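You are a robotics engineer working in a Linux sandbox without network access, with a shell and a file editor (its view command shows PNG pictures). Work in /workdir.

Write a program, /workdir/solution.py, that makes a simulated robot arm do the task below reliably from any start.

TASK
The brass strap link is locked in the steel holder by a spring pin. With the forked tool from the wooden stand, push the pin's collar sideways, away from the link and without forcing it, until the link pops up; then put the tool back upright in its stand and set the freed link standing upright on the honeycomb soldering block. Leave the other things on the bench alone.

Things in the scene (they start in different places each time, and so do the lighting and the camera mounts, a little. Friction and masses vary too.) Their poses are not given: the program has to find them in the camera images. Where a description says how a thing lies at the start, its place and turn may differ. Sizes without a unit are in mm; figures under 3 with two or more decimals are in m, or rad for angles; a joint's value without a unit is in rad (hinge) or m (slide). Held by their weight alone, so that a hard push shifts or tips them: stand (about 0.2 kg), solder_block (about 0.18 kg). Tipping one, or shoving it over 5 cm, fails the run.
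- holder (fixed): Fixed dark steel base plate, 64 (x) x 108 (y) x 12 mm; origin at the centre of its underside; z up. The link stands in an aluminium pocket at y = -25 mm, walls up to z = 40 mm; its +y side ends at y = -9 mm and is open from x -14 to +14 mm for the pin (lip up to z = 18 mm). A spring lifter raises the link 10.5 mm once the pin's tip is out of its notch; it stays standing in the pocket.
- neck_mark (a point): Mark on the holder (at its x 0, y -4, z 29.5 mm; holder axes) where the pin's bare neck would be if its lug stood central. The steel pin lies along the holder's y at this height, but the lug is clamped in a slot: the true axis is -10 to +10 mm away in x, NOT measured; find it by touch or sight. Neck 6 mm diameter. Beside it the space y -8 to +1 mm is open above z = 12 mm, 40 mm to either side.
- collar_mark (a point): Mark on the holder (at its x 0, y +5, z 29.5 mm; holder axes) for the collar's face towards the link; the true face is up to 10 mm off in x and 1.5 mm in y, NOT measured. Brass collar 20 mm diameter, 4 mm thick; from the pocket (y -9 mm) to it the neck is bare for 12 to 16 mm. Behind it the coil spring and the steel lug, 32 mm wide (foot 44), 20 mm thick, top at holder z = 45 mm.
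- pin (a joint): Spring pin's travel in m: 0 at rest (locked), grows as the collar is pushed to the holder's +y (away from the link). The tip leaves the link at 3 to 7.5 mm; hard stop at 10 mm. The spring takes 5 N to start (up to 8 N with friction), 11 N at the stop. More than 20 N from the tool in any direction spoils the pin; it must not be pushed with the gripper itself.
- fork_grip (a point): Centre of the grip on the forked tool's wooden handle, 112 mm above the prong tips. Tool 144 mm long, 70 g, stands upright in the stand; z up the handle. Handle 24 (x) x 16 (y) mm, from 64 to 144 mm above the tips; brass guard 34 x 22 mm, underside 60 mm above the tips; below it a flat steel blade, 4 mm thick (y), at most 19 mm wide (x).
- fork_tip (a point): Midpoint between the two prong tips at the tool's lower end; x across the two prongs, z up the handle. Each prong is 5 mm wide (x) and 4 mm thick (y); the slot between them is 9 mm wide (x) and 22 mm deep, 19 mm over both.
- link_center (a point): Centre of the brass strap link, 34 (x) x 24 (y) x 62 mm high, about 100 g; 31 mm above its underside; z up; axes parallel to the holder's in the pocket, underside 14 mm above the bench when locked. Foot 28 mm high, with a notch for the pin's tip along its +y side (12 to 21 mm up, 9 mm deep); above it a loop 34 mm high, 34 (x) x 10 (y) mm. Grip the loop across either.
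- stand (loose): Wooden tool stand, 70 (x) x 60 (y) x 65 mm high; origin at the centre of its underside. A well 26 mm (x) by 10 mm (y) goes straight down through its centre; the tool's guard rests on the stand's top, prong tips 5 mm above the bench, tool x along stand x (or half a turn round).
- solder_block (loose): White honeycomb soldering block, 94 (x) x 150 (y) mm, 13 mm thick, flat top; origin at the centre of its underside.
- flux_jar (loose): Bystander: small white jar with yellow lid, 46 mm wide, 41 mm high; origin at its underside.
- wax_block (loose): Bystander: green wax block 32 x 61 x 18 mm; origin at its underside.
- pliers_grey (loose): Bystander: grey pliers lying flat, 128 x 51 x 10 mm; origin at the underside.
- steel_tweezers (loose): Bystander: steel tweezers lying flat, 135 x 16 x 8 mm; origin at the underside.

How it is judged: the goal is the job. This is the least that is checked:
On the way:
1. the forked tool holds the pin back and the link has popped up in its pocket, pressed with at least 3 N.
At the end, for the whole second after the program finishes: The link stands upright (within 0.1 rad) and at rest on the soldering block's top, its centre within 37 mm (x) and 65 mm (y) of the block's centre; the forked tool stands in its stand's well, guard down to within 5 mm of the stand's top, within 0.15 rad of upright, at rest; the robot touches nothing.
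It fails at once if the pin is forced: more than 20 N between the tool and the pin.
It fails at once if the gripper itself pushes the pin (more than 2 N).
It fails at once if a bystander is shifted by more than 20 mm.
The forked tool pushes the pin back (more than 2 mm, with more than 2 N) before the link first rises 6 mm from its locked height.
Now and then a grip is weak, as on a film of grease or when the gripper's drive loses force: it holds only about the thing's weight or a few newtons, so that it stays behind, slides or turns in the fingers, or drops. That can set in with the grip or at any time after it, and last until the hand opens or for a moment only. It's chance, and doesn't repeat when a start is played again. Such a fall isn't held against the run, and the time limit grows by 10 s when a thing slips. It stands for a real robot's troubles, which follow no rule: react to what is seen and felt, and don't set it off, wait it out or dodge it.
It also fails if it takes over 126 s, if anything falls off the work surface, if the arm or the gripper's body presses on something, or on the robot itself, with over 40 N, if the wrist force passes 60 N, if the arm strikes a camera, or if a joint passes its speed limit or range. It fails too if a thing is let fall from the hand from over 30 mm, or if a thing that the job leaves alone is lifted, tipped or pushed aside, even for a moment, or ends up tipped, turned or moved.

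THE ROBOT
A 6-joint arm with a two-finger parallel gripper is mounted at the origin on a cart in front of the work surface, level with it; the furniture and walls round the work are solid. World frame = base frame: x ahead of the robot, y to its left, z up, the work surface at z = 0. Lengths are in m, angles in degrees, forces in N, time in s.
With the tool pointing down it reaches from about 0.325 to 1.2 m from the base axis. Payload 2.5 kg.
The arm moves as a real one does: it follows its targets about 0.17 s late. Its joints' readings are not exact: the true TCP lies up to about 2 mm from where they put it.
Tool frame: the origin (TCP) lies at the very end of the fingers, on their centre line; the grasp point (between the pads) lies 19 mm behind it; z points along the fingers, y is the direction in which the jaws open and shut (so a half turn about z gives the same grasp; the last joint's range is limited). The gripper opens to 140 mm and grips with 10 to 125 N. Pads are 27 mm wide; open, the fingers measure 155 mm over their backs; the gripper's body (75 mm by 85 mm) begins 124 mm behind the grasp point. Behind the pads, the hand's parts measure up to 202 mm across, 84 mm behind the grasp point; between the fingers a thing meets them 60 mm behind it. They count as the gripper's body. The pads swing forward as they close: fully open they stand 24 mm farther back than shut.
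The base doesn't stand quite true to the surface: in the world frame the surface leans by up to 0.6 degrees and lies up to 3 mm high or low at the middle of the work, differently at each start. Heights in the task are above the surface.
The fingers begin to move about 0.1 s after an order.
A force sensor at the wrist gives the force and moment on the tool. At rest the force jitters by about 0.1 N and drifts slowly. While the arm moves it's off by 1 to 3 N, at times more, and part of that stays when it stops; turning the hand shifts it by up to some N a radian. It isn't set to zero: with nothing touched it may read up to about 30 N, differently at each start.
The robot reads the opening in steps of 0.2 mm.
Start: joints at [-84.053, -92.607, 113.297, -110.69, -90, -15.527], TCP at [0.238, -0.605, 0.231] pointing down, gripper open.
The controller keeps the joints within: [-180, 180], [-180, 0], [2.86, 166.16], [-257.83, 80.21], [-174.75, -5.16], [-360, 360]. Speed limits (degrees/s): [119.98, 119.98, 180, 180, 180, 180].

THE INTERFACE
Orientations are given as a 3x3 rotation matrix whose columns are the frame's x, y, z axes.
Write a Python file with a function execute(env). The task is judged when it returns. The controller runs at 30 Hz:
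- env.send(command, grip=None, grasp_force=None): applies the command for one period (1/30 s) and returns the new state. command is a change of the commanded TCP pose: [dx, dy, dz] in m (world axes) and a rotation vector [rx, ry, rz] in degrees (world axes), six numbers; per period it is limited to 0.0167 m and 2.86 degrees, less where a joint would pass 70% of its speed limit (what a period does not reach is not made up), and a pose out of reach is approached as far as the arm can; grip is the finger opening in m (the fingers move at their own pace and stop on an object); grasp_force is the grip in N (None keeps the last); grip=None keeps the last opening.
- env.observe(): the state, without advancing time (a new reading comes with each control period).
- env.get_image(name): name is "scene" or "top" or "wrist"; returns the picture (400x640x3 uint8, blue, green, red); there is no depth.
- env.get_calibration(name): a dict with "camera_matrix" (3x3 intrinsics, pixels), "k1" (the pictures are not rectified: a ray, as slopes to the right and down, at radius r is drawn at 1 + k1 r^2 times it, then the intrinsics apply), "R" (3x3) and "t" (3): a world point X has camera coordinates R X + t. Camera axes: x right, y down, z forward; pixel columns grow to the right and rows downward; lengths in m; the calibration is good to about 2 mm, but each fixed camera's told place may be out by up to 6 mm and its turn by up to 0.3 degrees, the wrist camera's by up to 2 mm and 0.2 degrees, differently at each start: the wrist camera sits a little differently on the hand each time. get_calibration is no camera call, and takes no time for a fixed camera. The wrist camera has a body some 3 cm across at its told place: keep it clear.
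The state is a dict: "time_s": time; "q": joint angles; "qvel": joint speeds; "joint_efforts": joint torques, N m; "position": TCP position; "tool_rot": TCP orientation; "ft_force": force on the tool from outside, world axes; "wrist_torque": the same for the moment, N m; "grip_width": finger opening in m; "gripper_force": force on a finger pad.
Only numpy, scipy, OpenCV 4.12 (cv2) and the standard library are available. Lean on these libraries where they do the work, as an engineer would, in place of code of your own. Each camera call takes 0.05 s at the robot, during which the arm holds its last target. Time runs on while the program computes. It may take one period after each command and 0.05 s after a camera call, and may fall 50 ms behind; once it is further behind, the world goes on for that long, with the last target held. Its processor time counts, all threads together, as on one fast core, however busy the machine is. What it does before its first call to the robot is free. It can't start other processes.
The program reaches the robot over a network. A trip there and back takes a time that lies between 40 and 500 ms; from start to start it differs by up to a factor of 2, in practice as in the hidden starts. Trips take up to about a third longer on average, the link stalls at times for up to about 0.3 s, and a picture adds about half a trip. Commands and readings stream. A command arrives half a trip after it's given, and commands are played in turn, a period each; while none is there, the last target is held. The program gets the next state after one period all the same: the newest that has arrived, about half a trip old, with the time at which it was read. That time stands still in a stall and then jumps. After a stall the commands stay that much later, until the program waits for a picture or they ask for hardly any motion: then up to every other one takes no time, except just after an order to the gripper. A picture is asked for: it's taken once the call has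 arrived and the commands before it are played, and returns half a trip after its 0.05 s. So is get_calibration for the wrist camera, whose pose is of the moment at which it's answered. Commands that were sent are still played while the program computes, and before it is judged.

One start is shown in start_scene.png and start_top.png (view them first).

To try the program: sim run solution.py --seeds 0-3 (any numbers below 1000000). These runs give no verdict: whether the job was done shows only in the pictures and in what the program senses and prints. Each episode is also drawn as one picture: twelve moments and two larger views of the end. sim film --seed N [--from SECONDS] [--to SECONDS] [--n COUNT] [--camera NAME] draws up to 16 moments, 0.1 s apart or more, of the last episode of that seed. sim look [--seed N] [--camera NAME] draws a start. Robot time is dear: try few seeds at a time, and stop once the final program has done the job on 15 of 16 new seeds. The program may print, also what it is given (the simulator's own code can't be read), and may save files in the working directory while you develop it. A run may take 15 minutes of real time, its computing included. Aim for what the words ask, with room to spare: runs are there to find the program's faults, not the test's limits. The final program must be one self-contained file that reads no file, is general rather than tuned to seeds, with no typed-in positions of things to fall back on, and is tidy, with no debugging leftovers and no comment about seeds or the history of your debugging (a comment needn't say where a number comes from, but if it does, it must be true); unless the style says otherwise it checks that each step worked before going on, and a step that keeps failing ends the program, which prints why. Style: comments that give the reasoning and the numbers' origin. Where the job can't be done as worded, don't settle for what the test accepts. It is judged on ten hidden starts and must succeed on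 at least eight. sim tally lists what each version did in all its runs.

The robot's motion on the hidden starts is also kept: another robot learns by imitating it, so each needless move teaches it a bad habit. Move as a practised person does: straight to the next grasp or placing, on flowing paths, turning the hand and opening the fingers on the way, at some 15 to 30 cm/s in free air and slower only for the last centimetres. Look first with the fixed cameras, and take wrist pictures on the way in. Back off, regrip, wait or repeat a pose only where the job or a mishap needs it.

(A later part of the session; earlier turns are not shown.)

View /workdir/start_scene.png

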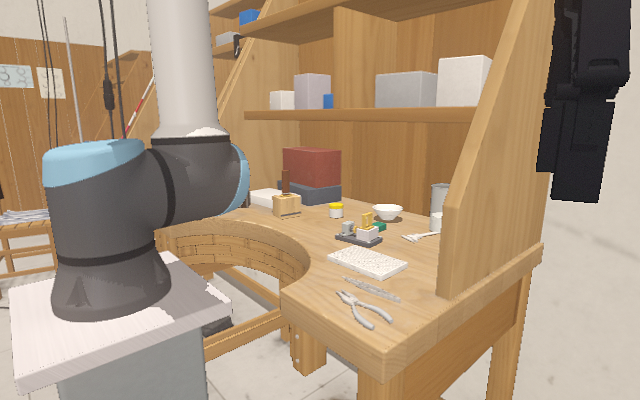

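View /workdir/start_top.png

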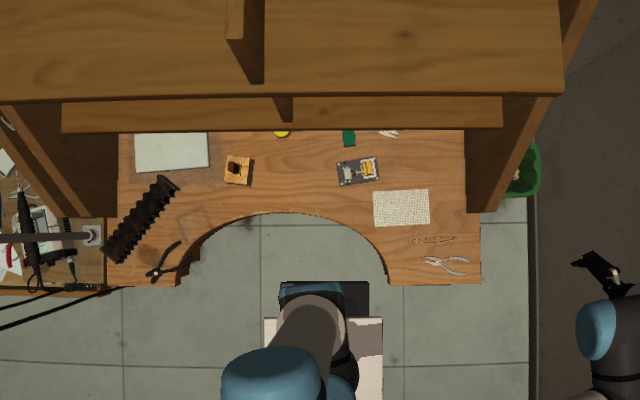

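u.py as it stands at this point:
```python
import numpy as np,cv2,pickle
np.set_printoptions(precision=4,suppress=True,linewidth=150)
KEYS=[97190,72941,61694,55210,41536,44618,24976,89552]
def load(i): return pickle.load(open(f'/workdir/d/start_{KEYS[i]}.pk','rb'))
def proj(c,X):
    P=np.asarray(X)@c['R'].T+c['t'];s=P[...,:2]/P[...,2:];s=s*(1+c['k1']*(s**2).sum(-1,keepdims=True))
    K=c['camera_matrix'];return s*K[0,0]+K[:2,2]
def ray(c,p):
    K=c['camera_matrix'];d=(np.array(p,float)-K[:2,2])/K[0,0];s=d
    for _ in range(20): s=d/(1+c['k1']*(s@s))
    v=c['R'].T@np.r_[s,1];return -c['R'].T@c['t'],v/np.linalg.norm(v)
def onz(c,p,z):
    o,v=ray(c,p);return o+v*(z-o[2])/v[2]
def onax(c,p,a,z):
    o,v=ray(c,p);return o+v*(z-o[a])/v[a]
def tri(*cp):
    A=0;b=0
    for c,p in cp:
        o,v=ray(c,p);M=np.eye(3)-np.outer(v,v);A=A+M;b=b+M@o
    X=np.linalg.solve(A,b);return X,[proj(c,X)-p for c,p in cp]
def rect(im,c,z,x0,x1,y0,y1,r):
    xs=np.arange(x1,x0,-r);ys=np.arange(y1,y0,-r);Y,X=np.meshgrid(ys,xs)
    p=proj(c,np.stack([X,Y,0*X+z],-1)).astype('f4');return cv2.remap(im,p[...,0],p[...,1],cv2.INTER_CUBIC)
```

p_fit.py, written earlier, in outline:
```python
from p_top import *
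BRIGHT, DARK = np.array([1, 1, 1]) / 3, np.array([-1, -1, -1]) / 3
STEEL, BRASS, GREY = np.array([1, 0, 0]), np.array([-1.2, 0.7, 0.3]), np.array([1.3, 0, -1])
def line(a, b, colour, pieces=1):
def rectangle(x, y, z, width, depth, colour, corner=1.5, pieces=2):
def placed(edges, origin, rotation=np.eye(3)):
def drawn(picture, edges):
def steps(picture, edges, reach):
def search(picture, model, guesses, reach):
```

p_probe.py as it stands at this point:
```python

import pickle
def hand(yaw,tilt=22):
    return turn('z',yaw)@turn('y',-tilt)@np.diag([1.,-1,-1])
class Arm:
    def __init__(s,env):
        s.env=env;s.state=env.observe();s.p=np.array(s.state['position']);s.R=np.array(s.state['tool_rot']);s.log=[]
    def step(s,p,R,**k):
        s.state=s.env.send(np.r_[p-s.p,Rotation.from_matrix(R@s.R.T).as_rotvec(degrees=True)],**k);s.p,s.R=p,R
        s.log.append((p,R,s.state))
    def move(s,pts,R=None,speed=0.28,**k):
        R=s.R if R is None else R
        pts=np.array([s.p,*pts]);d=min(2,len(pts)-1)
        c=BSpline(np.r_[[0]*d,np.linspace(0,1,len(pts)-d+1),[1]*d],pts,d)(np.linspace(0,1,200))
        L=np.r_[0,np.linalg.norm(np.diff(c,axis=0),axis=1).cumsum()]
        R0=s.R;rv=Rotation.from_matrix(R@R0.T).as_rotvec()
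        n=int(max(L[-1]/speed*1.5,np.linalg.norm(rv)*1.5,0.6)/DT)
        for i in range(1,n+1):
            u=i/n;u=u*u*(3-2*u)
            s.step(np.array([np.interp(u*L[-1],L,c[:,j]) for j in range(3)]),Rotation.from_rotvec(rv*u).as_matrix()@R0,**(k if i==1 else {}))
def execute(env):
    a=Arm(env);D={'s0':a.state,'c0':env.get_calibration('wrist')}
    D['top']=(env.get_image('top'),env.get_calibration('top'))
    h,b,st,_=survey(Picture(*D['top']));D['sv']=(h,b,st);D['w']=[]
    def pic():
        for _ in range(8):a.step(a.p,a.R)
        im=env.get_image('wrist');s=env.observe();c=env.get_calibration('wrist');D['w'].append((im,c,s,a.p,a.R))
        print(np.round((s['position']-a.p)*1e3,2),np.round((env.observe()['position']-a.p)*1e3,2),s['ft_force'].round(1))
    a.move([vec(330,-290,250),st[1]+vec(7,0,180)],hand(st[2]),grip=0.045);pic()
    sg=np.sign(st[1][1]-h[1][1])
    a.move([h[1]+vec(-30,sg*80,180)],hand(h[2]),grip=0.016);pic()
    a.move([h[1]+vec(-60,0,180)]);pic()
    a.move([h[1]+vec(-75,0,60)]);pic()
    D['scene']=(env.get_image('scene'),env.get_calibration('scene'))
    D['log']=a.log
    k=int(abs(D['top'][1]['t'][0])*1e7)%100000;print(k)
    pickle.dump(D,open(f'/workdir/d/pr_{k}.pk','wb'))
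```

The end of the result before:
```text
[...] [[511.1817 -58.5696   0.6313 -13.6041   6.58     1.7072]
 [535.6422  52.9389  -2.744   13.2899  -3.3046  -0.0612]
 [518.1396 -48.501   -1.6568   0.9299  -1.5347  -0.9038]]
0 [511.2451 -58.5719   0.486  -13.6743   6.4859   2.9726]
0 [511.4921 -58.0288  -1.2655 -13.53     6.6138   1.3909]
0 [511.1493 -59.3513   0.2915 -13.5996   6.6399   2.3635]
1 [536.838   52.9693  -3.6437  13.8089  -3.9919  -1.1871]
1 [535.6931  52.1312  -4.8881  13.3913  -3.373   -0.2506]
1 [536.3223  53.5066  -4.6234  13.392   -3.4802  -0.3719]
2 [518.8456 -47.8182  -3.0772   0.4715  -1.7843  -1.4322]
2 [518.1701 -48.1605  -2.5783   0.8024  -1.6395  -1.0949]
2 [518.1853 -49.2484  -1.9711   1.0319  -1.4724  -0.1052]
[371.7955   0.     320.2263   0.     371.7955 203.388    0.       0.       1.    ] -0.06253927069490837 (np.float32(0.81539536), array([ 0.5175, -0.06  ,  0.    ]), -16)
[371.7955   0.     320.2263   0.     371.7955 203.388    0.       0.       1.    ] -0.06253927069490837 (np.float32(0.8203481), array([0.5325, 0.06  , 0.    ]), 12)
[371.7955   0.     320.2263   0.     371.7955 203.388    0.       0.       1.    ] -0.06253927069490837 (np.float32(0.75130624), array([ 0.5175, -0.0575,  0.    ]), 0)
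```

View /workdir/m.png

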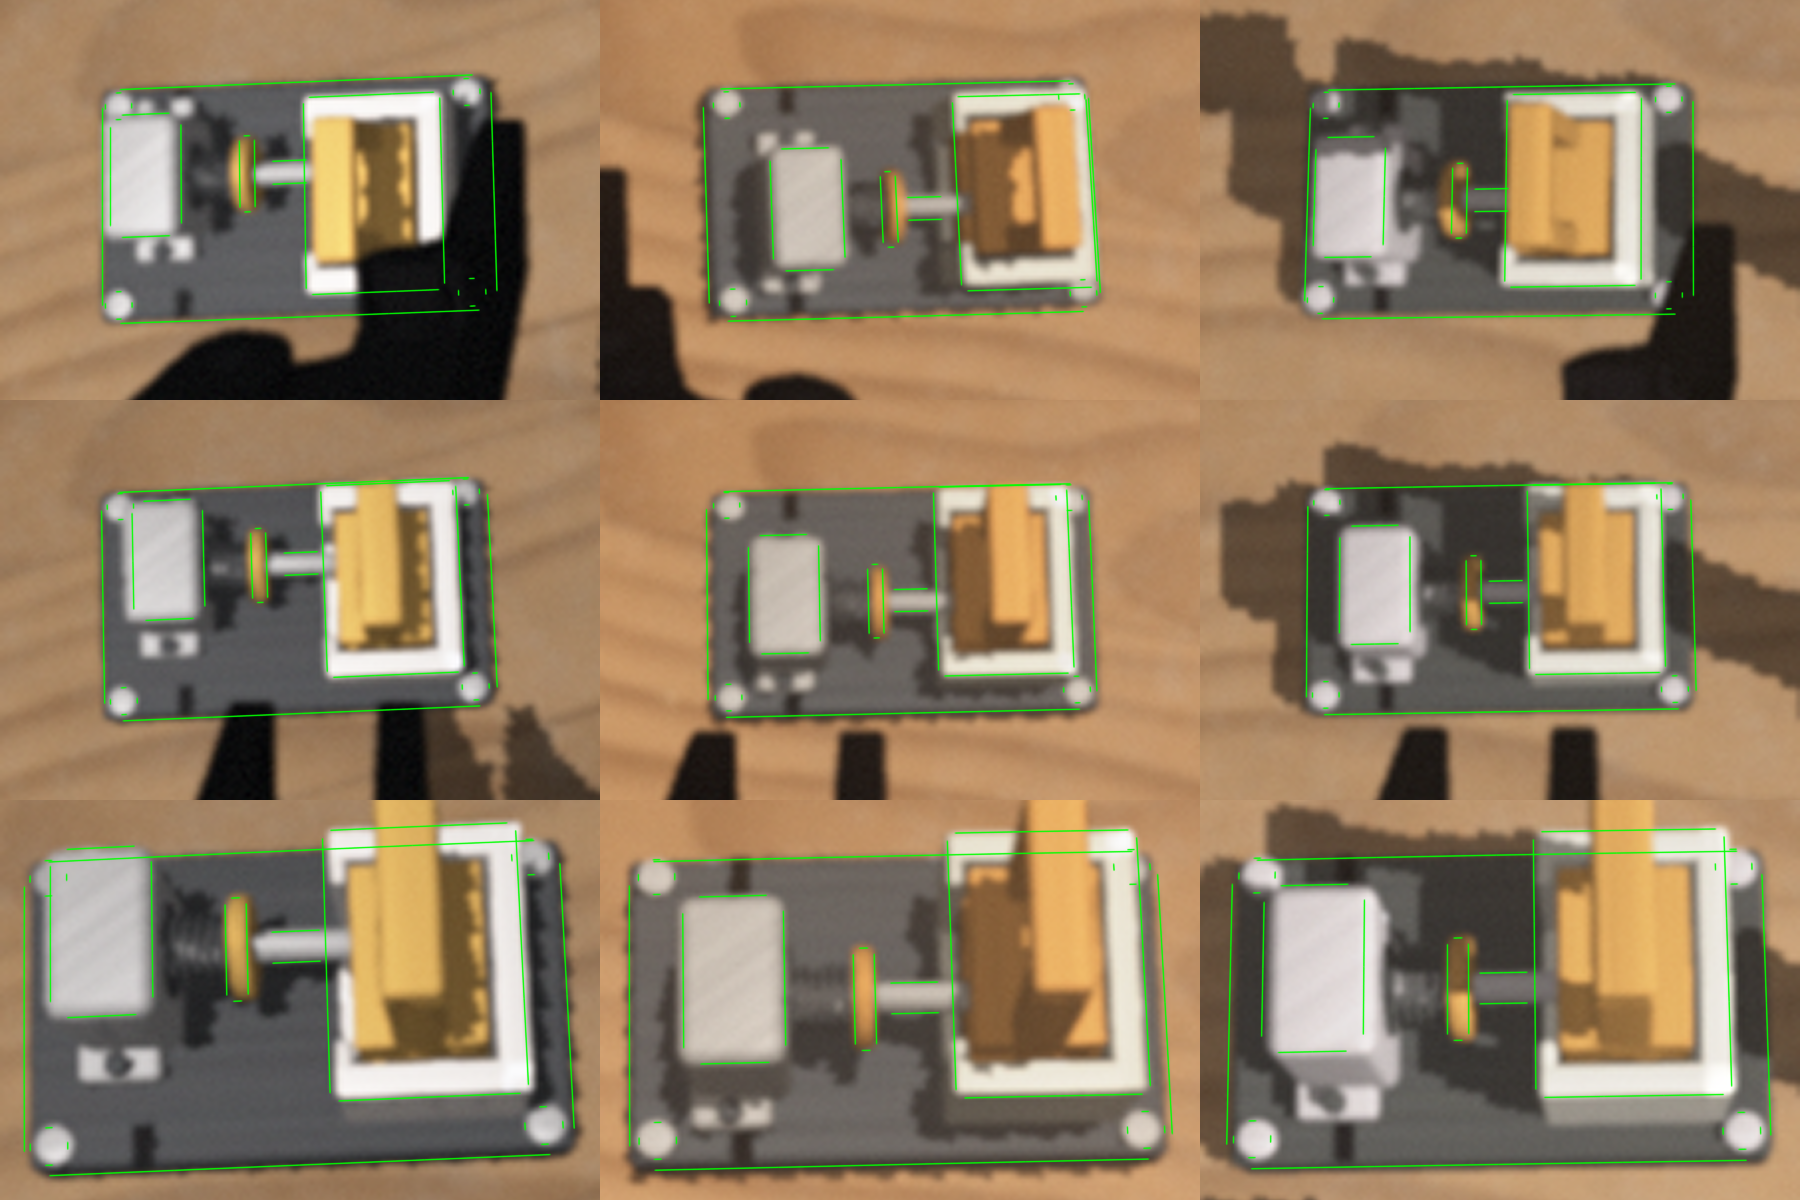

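```bash
cd /workdir; python3 - <<'E'
s=open('p_probe.py').read()
i=s.index("    a.move([vec(330");j=s.index("    D['log']")
s=s[:i]+'''    P=h[1]+vec(-70,0,180)
    a.move([vec(330,-290,250),P],hand(h[2],25),grip=0.016);pic();pic()
    for d in [(0,25,0),(0,-25,0),(25,0,0),(-25,0,0),(0,0,25),(0,0,-25)]:
        a.move([P+vec(*d)]);a.move([P]);pic()
'''+s[j:].replace('pr_','bl_')
open('probe2.py','w').write(open('p_top.py').read()+s)
E
sim run probe2.py --seeds 1 | head -3; python3 -c "
from u import *
D=pickle.load(open('d/bl_72941.pk','rb'));G=[cv2.cvtColor(w[0],6) for w in D['w']]
m=np.zeros_like(G[0]);m[100:215,220:420]=1
p=cv2.goodFeaturesToTrack(G[1],60,.02,4,mask=m)
for g in G:
  q=cv2.calcOpticalFlowPyrLK(G[1],g,p,None)[0];print(np.median((q-p)[:,0],0))
for k in(97190,72941,52967):
  D=pickle.load(open(f'd/pr_{k}.pk','rb'));print(np.array([w[2]['q'] for w in D['w']]))
"
```

```text
seed 1: ran (22.19 s, 0.18 s of it while the program computed)
  peaks (forces smoothed over 0.04 s; joint_speed as a share of its limit): {'wrist_N': 0.7, 'joint_speed': 0.28}
  printed:
[-0.3615 -0.3126]
[0. 0.]
[0.2682 0.0782]
[-0.2476 -0.0327]
[-0.0433  0.4043]
[ 0.1199 -0.2459]
[0.0272 0.0069]
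[-0.0898  0.0532]
[[ -59.2537 -106.3097  136.7134 -136.7972  -75.13    -41.0828]
 [ -43.9176 -119.4809  144.4248 -134.5917  -79.8955  -26.1638]
 [ -35.9759 -126.9638  147.3851 -131.2169  -82.6483  -18.6262]
 [ -37.8746 -117.7219  158.2996 -151.1267  -81.9765  -20.4146]]
[[   7.7076 -107.8325  138.7081 -141.6976  -97.2575   18.376 ]
 [  -9.8574 -116.8738  143.4843 -137.1769  -82.0123  -20.3241]
 [ -25.1943 -125.1314  146.1606 -128.8763  -76.9157  -35.126 ]
 [ -26.5422 -116.0899  156.9169 -148.352   -76.5021  -36.4476]]
[[ -61.3135 -113.0576  138.4164 -121.9815  -68.9821  -72.0419]
 [ -48.7145 -119.5177  143.3979 -128.7982  -73.644   -46.5897]
 [ -42.2036 -128.0624  146.8459 -125.4483  -75.4225  -40.0604]
 [ -44.3837 -119.8664  157.8633 -144.0882  -74.8109  -42.2207]]
```

```bash
cd /workdir; python3 - <<'E'
top=open('p_top.py').read(); f=open('p_fit.py').read()
f=f[f.index('BRIGHT'):f.index('def show')]
body='''
def fit(picture, model, guesses, spread, reach):
    guess, seen, out = search(picture, model, guesses, reach)
    values, weight = guess, 1
    def misfit(v):
        return np.r_[((drawn(picture, model(v))[0] - seen) * out).sum(1) * weight, 0.3 * (v - guess) / spread]
    values = least_squares(misfit, values, max_nfev=4).x
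    for band in (3, 1.5):
        seen, out, weight = steps(picture, model(values), band)
        values = least_squares(misfit, values, loss="cauchy", f_scale=0.4, max_nfev=12).x
    off = ((drawn(picture, model(values))[0] - seen) * out).sum(1)
    return values, np.mean((np.abs(off) < 0.8) & (weight > 0.3))

HE = np.array(rectangle(0,0,11,64,108,GREY,9,4)+rectangle(0,-26.6,40,50.2,35.4,STEEL,1.5,3)+[e for a in(1,-1) for b in(1,-1) for e in rectangle(a*27,b*48,15,7.4,7.4,STEEL,3,1)])
PE = np.array(rectangle(0,31,44.5,31,19,STEEL,3,2)+rectangle(0,7,29.5,20,4,BRASS,1.2,1)+line((3,-6,29.5),(3,2,29.5),STEEL,3)+line((-3,2,29.5),(-3,-6,29.5),STEEL,3))
def holder_model(v):
    return placed(np.r_[HE,placed(PE,vec(v[4],v[5],0))],vec(*v[:3]),turn('z',v[3]))
SE=np.array(rectangle(0,0,65,70,60,BRIGHT,2,5))
FE=np.array(rectangle(0,0,69,34,22,BRASS,2,2)+rectangle(0,0,147,22,14,DARK,4,2))
def stand_model(v):
    return placed(np.r_[SE,placed(FE,vec(v[4],v[5],0))],vec(*v[:3]),turn('z',v[3]))
HAND=turn('y',-25)@np.diag([1.,-1,-1])
class Arm:
    def __init__(s,env):
        s.env=env;c=env.get_calibration('wrist');s.read(env.observe());s.p,s.F=s.at,s.frame
        s.cal=dict(c,R=c['R']@s.frame,t=c['R']@s.at+c['t'])
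    def read(s,st):
        s.state=st;R=np.array(st['tool_rot']);s.at=st['position']-R[:,2]*.019;s.frame=R@HAND.T;s.force=st['ft_force']
    def step(s,p,F,**k):
        d=p-s.p+(F-s.F)@HAND[:,2]*.019
        s.read(s.env.send(np.r_[d,Rotation.from_matrix(F@s.F.T).as_rotvec(degrees=True)],**k));s.p,s.F=p,F
    def hold(s,t,**k):
        for _ in range(int(t/DT)):s.step(s.p,s.F,**k);k={}
    def move(s,legs,F=None,blend=.4,stop=None,**k):
        path=[s.p]
        for p,v in legs: path+=list(np.linspace(path[-1],p,int(np.linalg.norm(p-path[-1])/v/DT)+2)[1:])
        w=np.hanning(int(blend/DT)+2)[1:-1];w/=w.sum()
        path=np.c_[path,np.linspace(0,1,len(path))]
        path=np.apply_along_axis(np.convolve,0,np.pad(path,((len(w)-2,len(w)-1),(0,0)),'edge'),w,'valid')
        F0=s.F;rv=Rotation.from_matrix((F0 if F is None else F)@F0.T).as_rotvec()
        for r in path:
            s.step(r[:3],Rotation.from_rotvec(rv*r[3]).as_matrix()@F0,**k);k={}
            if stop and stop(): return True
    def look(s):
        s.hold(.3);im=s.env.get_image('wrist');R=s.cal['R']@s.F.T
        return Picture(im,dict(s.cal,R=R,t=s.cal['t']-R@s.p))
def execute(env):
    a=Arm(env);h,b,st,_=survey(Picture(env.get_image('top'),env.get_calibration('top')))
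    F=turn('z',st[2])
    a.move([(vec(330,-330,240),.28),(st[1]+F@vec(-42,0,196),.28)],F,.8,grip=.05)
    S,q=fit(a.look(),stand_model,[np.r_[st[1]*1e3,st[2]+d,0,0] for d in range(-16,17,4)],[30,30,4,10,1.5,1.5],20);print('stand',S.round(2),q)
    FS=turn('z',S[3]);g=vec(*S[:3])+vec(0,0,105)
    a.move([(g,.15)],FS);a.hold(.8,grip=0,grasp_force=80);print(a.state['grip_width'],a.state['gripper_force'])
    a.move([(g+vec(0,0,95),.18)]);a.look()
    F=turn('z',h[2]);L=h[1]+F@vec(-80,0,165);d=(a.p-L)*[1,1,0];d/=np.linalg.norm(d)
    a.move([(L+d*.04+vec(0,0,35),.25),(L,.2)],F)
    H,q=fit(a.look(),holder_model,[np.r_[h[1]*1e3,h[2]+d,x,0] for d in(-3,0,3) for x in range(-9,10,3)],[30,30,4,10,10,2],20);print('holder',H.round(2),q)
    FH=turn('z',H[3]);O=vec(*H[:3]);at=lambda y,z:O+FH@vec(H[4],3+H[5]+y,z+100)
    a.move([(at(-4,52),.15),(at(-4,37),.06)],FH);a.hold(.5);f0=a.force
    if a.move([(at(-4,27),.006),(at(-4,19),.015)],stop=lambda:np.linalg.norm(a.force-f0)>4): print('hit');a.move([(at(-4,50),.05)],blend=.1);return
    print(a.move([(at(10.5,19),.004)],stop=lambda:np.linalg.norm(a.force-f0)>13))
    a.look();env.get_image('scene')
    a.move([(at(-2,19),.025),(at(-2,105),.15),(g+vec(0,0,100),.25)][:2]);a.move([(g+vec(0,0,100),.25),(g+vec(0,0,80),.1)],FS);a.look();f0=a.force
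    print(a.move([(g+vec(0,0,50),.03),(g+vec(0,0,4),.08),(g-vec(0,0,1.5),.004)],stop=lambda:np.linalg.norm(a.force-f0)>10));a.hold(.6);a.move([(g,.01)])
    a.hold(.6,grip=.045)
    k=O+FH@vec(-3,-25,80)
    a.move([(g+vec(0,0,90),.2),(k+vec(0,0,115),.25),(k+vec(0,0,50),.2)],FH);a.look();a.move([(k,.1)]);a.hold(.9,grip=0,grasp_force=40);print(a.state['grip_width'])
    a.move([(k+vec(0,0,40),.1)]);a.look()
    B=b[1]+vec(0,0,13+55.5)
    a.move([(B+vec(0,0,50),.25),(B+vec(0,0,25),.15)]);a.look();f0=a.force
    print(a.move([(B+vec(0,0,8),.06),(B-vec(0,0,10),.005)],stop=lambda:a.force[2]-f0[2]>3),a.at-B);a.move([(a.at,.02)],blend=.1);a.hold(.6,grip=.045)
    a.move([(B+vec(-25,0,60),.15)]);a.look()
'''
open('v0.py','w').write(top+f+body)
E
cat > rec.py <<'E'


_execute=execute
class _Rec:
    def __init__(s,e): s.e=e;s.log=[];s.pics=[]
    def observe(s): return s.e.observe()
    def get_calibration(s,n): return s.e.get_calibration(n)
    def send(s,c,**k):
        r=s.e.send(c,**k);s.log.append((np.array(c),k,r));return r
    def get_image(s,n):
        im=s.e.get_image(n);s.pics.append((n,im,len(s.log),s.e.observe(),None if n=='wrist' else s.e.get_calibration(n)));return im
def execute(env):
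    import pickle
    r=_Rec(env);P=[];init=Picture.__init__
    def spy(self,im,c): init(self,im,c);P.append((im,c))
    Picture.__init__=spy
    s0=env.observe()
    try:_execute(r)
    finally:
        Picture.__init__=init
        k=int(abs(env.get_calibration('top')['t'][0])*1e7)%100000;print('key',k)
        pickle.dump(dict(log=r.log,pics=r.pics,P=P,s0=s0),open(f'/workdir/d/run_{k}.pk','wb'))
E
cat v0.py rec.py > dev.py; sim run dev.py --seeds 0-1
```

```text
seed 0: ran (43.51 s, 0.39 s of it while the program computed)
  peaks (forces smoothed over 0.04 s; joint_speed as a share of its limit): {'wrist_N': 23.49, 'joint_speed': 0.33}
  printed:
    stand [ 4.9009e+02 -3.1897e+02 -2.4000e-01 -1.3890e+01  3.9000e-01  4.0000e-02] 0.8055555555555556
    0.014656 77.8905311904964
    holder [ 5.1188e+02 -5.8850e+01  2.6000e-01 -1.3470e+01  6.5900e+00  9.0000e-01] 0.9354838709677419
    None
    None
    0.008244
    True [-1.83313981e-05 -1.55338652e-05  1.10162126e-03]
    key 97190
seed 1: ran (45.15 s, 0.39 s of it while the program computed)
  peaks (forces smoothed over 0.04 s; joint_speed as a share of its limit): {'wrist_N': 42.63, 'joint_speed': 0.46}
  printed:
    stand [ 5.1491e+02  1.9279e+02 -2.3700e+00 -1.1730e+01  1.0800e+00  1.1000e-01] 0.6944444444444444
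    0.014656 77.76330272798077
    holder [ 5.3626e+02  5.3480e+01 -3.5900e+00  1.3330e+01 -3.2100e+00 -3.7000e-01] 0.9032258064516129
    None
    None
    0.008244
    True [-2.25021033e-05  3.65338303e-05 -2.73460264e-03]
    key 72941
seed 0 drawn, picture: /workdir/pics/film_14_0.png
seed 1 drawn, picture: /workdir/pics/film_14_1.png
2 run
```

```bash
cd /workdir; cat > pl.py <<'E'
from u import *
import sys
def plot(D,t0=0,t1=None,W=1800):
    S=[l[2] for l in D['log']];t=np.array([s['time_s'] for s in S]);t1=t1 or t[-1]
    f=np.array([s['ft_force'] for s in S]);f-=f[0];p=np.array([s['position'] for s in S])
    v=np.full((500,W,3),255,'u1');X=lambda t:(t-t0)/(t1-t0)*W
    for n in range(-20,31,5):cv2.line(v,(0,300-n*10),(W,300-n*10),(220,220,220));cv2.putText(v,str(n),(0,300-n*10),0,.4,0)
    for n in range(int(t0),int(t1)+1):cv2.line(v,(int(X(n)),0),(int(X(n)),500),(230,230,230));cv2.putText(v,str(n),(int(X(n)),495),0,.4,0)
    for y,c in[(f[:,0],(0,0,255)),(f[:,1],(0,160,0)),(f[:,2],(255,0,0)),(p[:,2]*100,(0,0,0)),(np.array([s['grip_width']*1e3 for s in S]),(200,0,200)),(np.array([s['gripper_force']/4 for s in S]),(0,160,255))]:
        cv2.polylines(v,[np.c_[X(t),300-y*10].astype('i4')],False,c)
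    return v
if __name__=='__main__':
    Ds=[pickle.load(open(f'd/run_{k}.pk','rb')) for k in sys.argv[1:]]
    cv2.imwrite('m.png',np.vstack([plot(D) for D in Ds]))
    T=[cv2.putText(cv2.resize(p[1][130:310,210:390] if p[0]=='wrist' else p[1][160:280,280:400],(450,450),interpolation=cv2.INTER_CUBIC),'%.1f'%p[3]['time_s'],(5,20),0,.7,(0,255,0),2) for D in Ds for p in D['pics'] if p[0]!='top']
    T+=[T[0]*0]*(-len(T)%4);cv2.imwrite('m2.png',np.vstack([np.hstack(T[i:i+4]) for i in range(0,len(T),4)]))
E
python3 pl.py 97190 72941
```

View /workdir/m.png

View /workdir/m2.png

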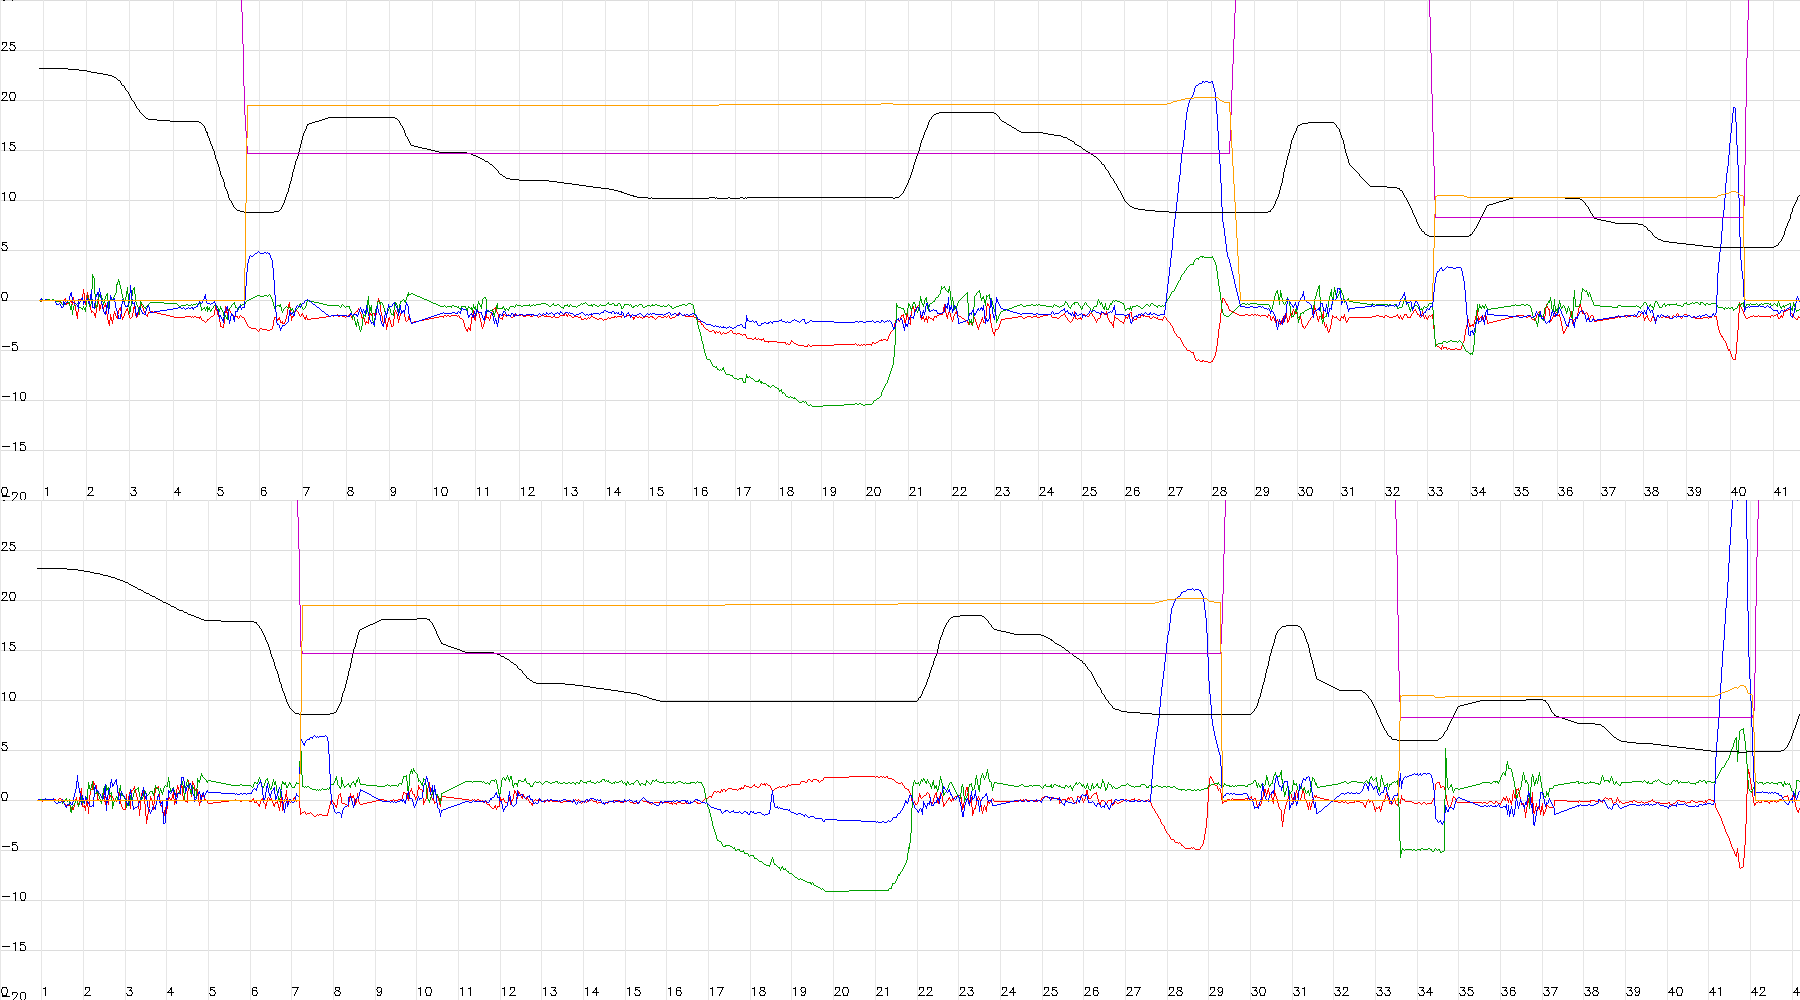

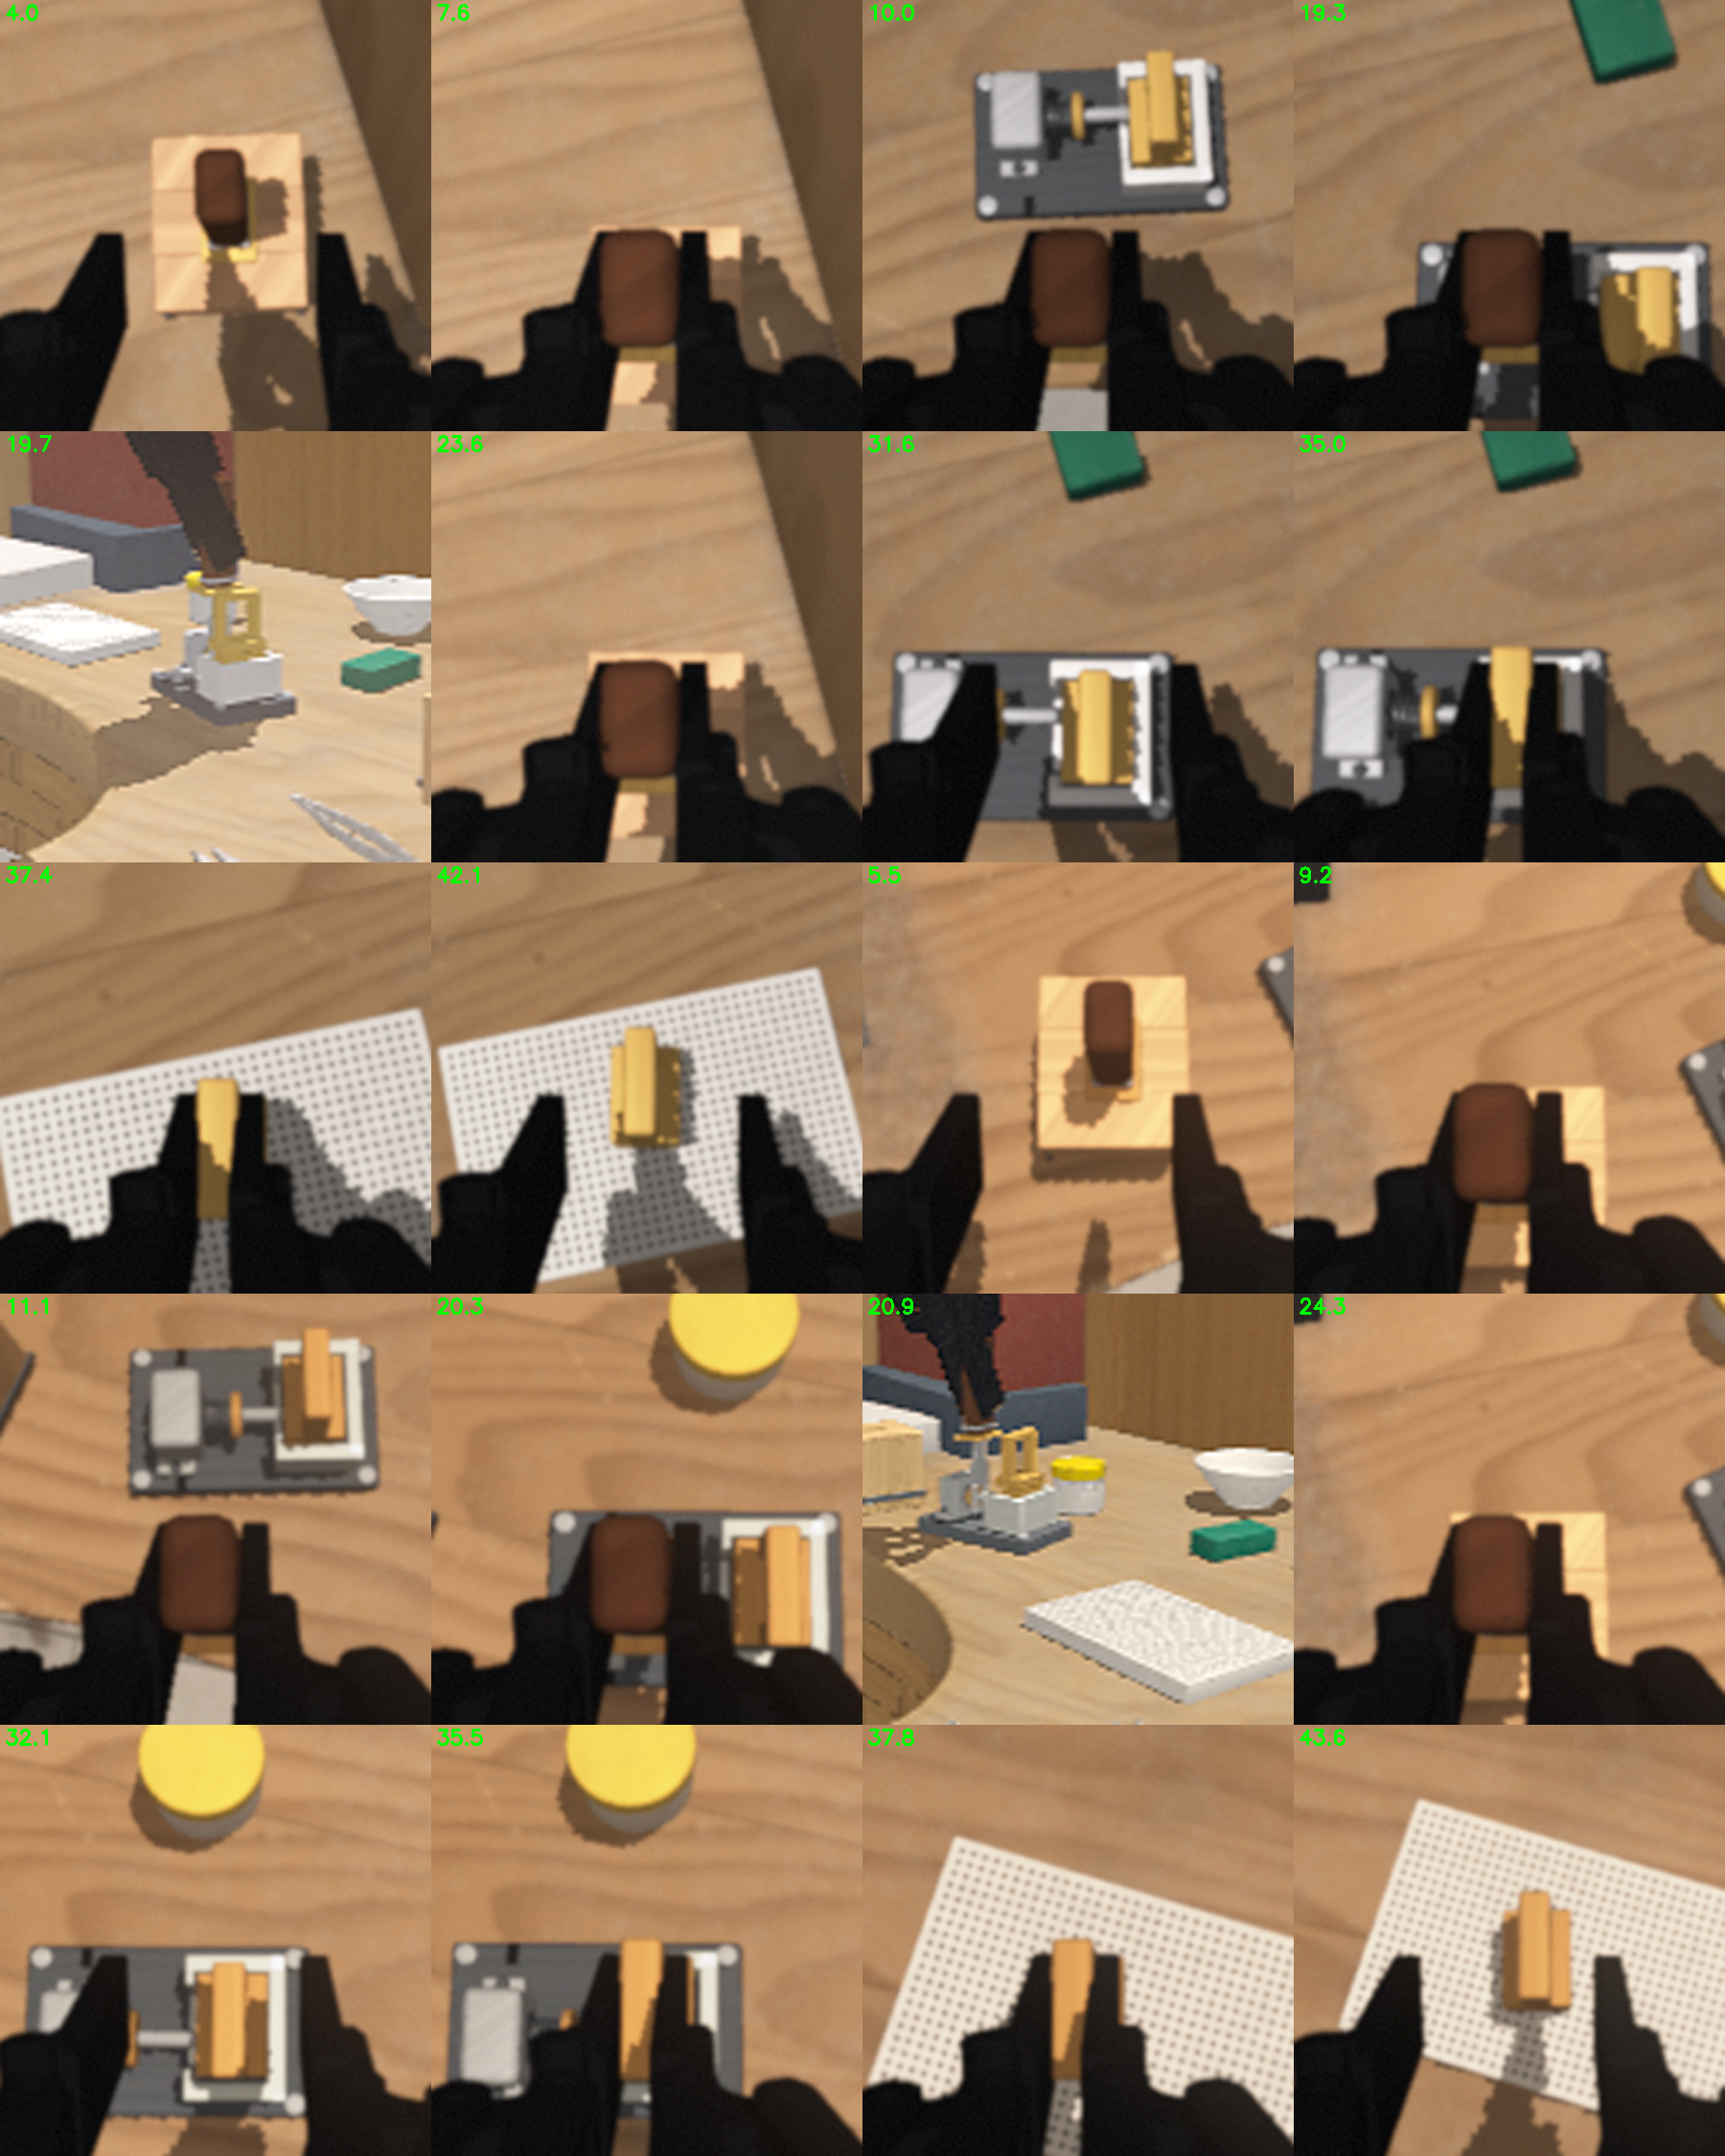

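```bash
cd /workdir; cat > an.py <<'E'
from u import *
from v0 import *
from p_fit import show
O=[]
for k,H,S in((97190,[511.88,-58.85,.26,-13.47,6.59,.9],[490.09,-318.97,-.24,-13.89,.39,.04]),(72941,[536.26,53.48,-3.59,13.33,-3.21,-.37],[514.91,192.79,-2.37,-11.73,1.08,.11])):
    D=pickle.load(open(f'd/run_{k}.pk','rb'));FH=turn('z',H[3]);cmd=D['s0']['position']+np.cumsum([l[0][:3] for l in D['log']],0)
    i1=D['pics'][4][2];f0=D['log'][i1-125][2]['ft_force']
    for i in range(i1-115,i1,4):
        s=D['log'][i][2];tz=s['tool_rot'][:,2]*.019
        print('%.2f'%s['time_s'],((s['position']-tz-vec(*H[:3]))@FH*1e3-[H[4],3+H[5],100]).round(2),((cmd[i]-s['position'])@FH*1e3).round(2)[1],((s['ft_force']-f0)@FH).round(1))
    P=[Picture(*p) for p in D['P']]
    O+=[show(P[1],stand_model(np.array(S)),50),show(P[3],holder_model(np.array(H)),60)]
    # in-hand edge slopes
    for j,F in((2,turn('z',S[3])),(3,None),(4,FH),(5,turn('z',S[3]))):
        st=[p for p in D['pics'] if p[0]!='scene'][j][3];F=st['tool_rot']@HAND.T;g=st['position']-st['tool_rot'][:,2]*.019
        e=placed(line((12,-3,42),(12,3,42),DARK)+line((-12,3,30),(-12,-3,30),DARK)+line((-17,3,-36),(-17,-5,-36),BRASS),g,F)
        t,o,w=steps(P[j],e,5);print(j,((t-drawn(P[j],e)[0])*o).sum(1)*[.48,-.51,-.69],w)
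    for j in(6,7,8):
        st=[p for p in D['pics'] if p[0]!='scene'][j][3];F=st['tool_rot']@HAND.T;g=st['position']-st['tool_rot'][:,2]*.019
        e=placed(line((17,-3,0),(17,3,0),BRASS)+line((-17,3,0),(-17,-3,0),BRASS),g+F@vec(3,0,6.5-50*(j==6)),F)
        t,o,w=steps(P[j],e,5);print(j,((t-drawn(P[j],e)[0])*o).sum(1)*[.58,-.58],w)
    i=[i for i,l in enumerate(D['log']) if l[1].get('grip')==0][0]
    print([(round(l[2]['grip_width']*1e3),round(l[2]['gripper_force'])) for l in D['log'][i:i+24]])
cv2.imwrite('m.png',np.vstack([np.hstack(O[:2]),np.hstack(O[2:])]))
E
python3 an.py
```

View /workdir/m.png

```text
15.00 [-0.09 -3.93 18.96] 1.19 [-0.   0.1  0.1]
15.08 [-0.09 -3.86 18.92] 1.66 [-0.1  0.3  0.2]
15.27 [-0.08 -3.38 18.91] 1.71 [0.1 0.1 0.1]
15.37 [-0.08 -3.04 18.88] 1.9 [0.  0.1 0.1]
15.53 [-0.06 -2.41 18.92] 1.81 [-0.1  0.   0. ]
15.67 [-0.04 -1.93 18.95] 1.85 [0.2 0.1 0. ]
15.78 [-0.07 -1.54 18.91] 2.0 [0.1 0.3 0. ]
15.91 [-0.06 -1.04 18.92] 2.03 [ 0.   0.4 -0. ]
16.07 [-0.08 -0.45 18.9 ] 1.98 [ 0.1 -0.6  0.1]
16.19 [-0.09 -0.07 18.91] 2.14 [ 0.2 -2.7 -0.5]
16.29 [-0.08  0.16 18.92] 2.44 [ 0.1 -4.6 -0.7]
16.40 [-0.05  0.46 18.97] 2.68 [-0.2 -5.4 -0.9]
16.60 [-0.06  1.19 18.95] 2.49 [-0.  -6.5 -1.1]
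16.72 [-0.05  1.66 18.95] 2.55 [-0.1 -6.3 -1.2]
16.86 [-0.05  2.18 18.97] 2.56 [ 0.1 -6.9 -1.1]
16.99 [-0.06  2.69 18.93] 2.58 [ 0.1 -7.3 -1.2]
17.12 [-0.04  3.2  18.97] 2.61 [-0.  -7.3 -0.9]
17.26 [-0.06  3.73 18.95] 2.61 [-0.3 -7.   0. ]
17.40 [-0.02  4.31 18.99] 2.56 [-0.5 -7.5 -0.5]
17.53 [ 0.    4.81 19.02] 2.6 [-0.3 -7.7 -1. ]
17.64 [-0.03  5.23 18.98] 2.7 [-0.3 -7.9 -0.8]
17.77 [-0.    5.74 19.01] 2.73 [-0.5 -8.2 -0.7]
17.89 [-0.04  6.18 19.  ] 2.83 [-0.5 -8.2 -0.6]
18.07 [-0.02  6.85 18.99] 2.69 [-0.5 -8.6 -0.4]
18.19 [-0.    7.32 19.02] 2.74 [-0.5 -9.3 -0.7]
18.30 [-0.01  7.73 19.03] 2.71 [-0.2 -9.3 -0.6]
18.38 [ 0.02  7.99 19.06] 2.54 [-0.4 -9.4 -0.4]
18.59 [-0.    8.83 19.02] 1.71 [-0.7 -9.9 -0.4]
18.73 [-0.    9.3  19.03] 1.24 [ -0.6 -10.1  -0.5]
2 [-0.48   -0.1275  0.0863] [1.     1.     0.8421]
3 [-0.24   -0.1275  0.5175] [1.     1.     0.5434]
4 [-0.3    -0.1913 -0.0863] [1. 1. 1.]
5 [-0.42   -0.1275  0.2588] [1. 1. 1.]
6 [-0.725  -0.2175] [1. 1.]
7 [-0.58 -0.29] [1. 1.]
8 [-0.6525 -0.2175] [1. 1.]
[(50, 0), (50, 0), (50, 0), (50, 0), (50, 0), (50, 0), (50, 0), (50, 0), (50, 0), (50, 0), (50, 0), (50, 0), (44, 0), (38, 0), (36, 0), (28, 0), (19, 0), (15, 78), (15, 78), (15, 78), (15, 78), (15, 78), (15, 78), (15, 78)]
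16.02 [-0.08 -3.95 19.  ] 1.21 [ 0.1 -0.2  0.2]
16.17 [-0.03 -3.76 18.97] 1.55 [ 0.1 -0.1  0.3]
16.27 [-0.05 -3.51 18.94] 1.83 [ 0.1 -0.1  0.2]
16.44 [-0.08 -3.01 18.9 ] 1.87 [ 0.  -0.2  0.2]
16.56 [-0.06 -2.66 18.93] 2.05 [ 0.  -0.3 -0.1]
16.69 [-0.05 -2.15 18.94] 2.06 [ 0.2 -0.4  0.3]
16.79 [-0.06 -1.76 18.93] 2.21 [ 0.  -0.2  0.2]
16.95 [-0.06 -1.23 18.96] 2.21 [-0.1 -2.   0.1]
17.10 [-0.03 -0.83 19.06] 2.35 [-0.1 -4.3 -0.4]
17.22 [ 0.01 -0.57 19.13] 2.64 [-0.2 -6.1 -0.7]
17.37 [ 0.01 -0.04 19.14] 2.65 [-0.1 -6.7 -1. ]
17.43 [ 0.02  0.22 19.17] 2.92 [-0.2 -6.6 -0.8]
17.62 [ 0.04  0.9  19.19] 2.77 [-0.2 -6.8 -0.9]
17.77 [ 0.03  1.48 19.19] 2.72 [-0.2 -7.2 -0.9]
17.87 [ 0.02  1.86 19.19] 2.87 [ 0.1 -7.5 -0.9]
18.02 [ 0.02  2.42 19.2 ] 2.85 [-0.2 -7.6 -0.9]
18.13 [ 0.05  2.86 19.22] 2.94 [-0.1 -8.  -1.1]
18.30 [ 0.05  3.53 19.22] 2.81 [ 0.  -8.4 -1.2]
18.39 [ 0.04  3.85 19.23] 3.02 [ 0.1 -8.7 -1.2]
18.57 [ 0.1   4.55 19.3 ] 2.85 [-0.6 -8.5 -0.4]
18.70 [ 0.1   5.04 19.31] 2.9 [-0.3 -8.9 -0.5]
18.83 [ 0.06  5.58 19.26] 2.88 [-0.4 -8.9 -0.7]
18.93 [ 0.09  5.95 19.28] 3.05 [-0.3 -9.4 -0.7]
19.07 [ 0.06  6.51 19.27] 3.02 [-0.3 -9.8 -1. ]
19.23 [ 0.07  7.1  19.27] 2.96 [ -0.1 -10.2  -1.2]
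19.37 [ 0.06  7.6  19.28] 2.83 [ -0.2 -10.5  -1.3]
19.50 [ 0.08  8.08 19.31] 2.45 [ -0.2 -10.5  -1.3]
19.63 [ 0.09  8.59 19.33] 1.94 [ -0.2 -10.9  -1.6]
19.77 [ 0.06  9.11 19.3 ] 1.42 [ -0.1 -11.2  -1.8]
2 [1.38   1.1475 1.2937] [1.     1.     0.1362]
3 [ 1.26    1.0838 -2.8463] [1. 1. 1.]
4 [1.74   0.9563 0.69  ] [1. 1. 1.]
5 [1.2    1.0838 1.4663] [1.     1.     0.2464]
6 [-0.3625 -0.0725] [1. 1.]
7 [-0.2175  0.0725] [1. 1.]
8 [-0.3625  0.2175] [1. 1.]
[(50, 0), (50, 0), (50, 0), (50, 0), (50, 0), (50, 0), (50, 0), (50, 0), (50, 0), (50, 0), (50, 0), (50, 0), (44, 0), (36, 0), (32, 0), (24, 0), (16, 21), (15, 78), (15, 78), (15, 78), (15, 78), (15, 78), (15, 78), (15, 78)]
```

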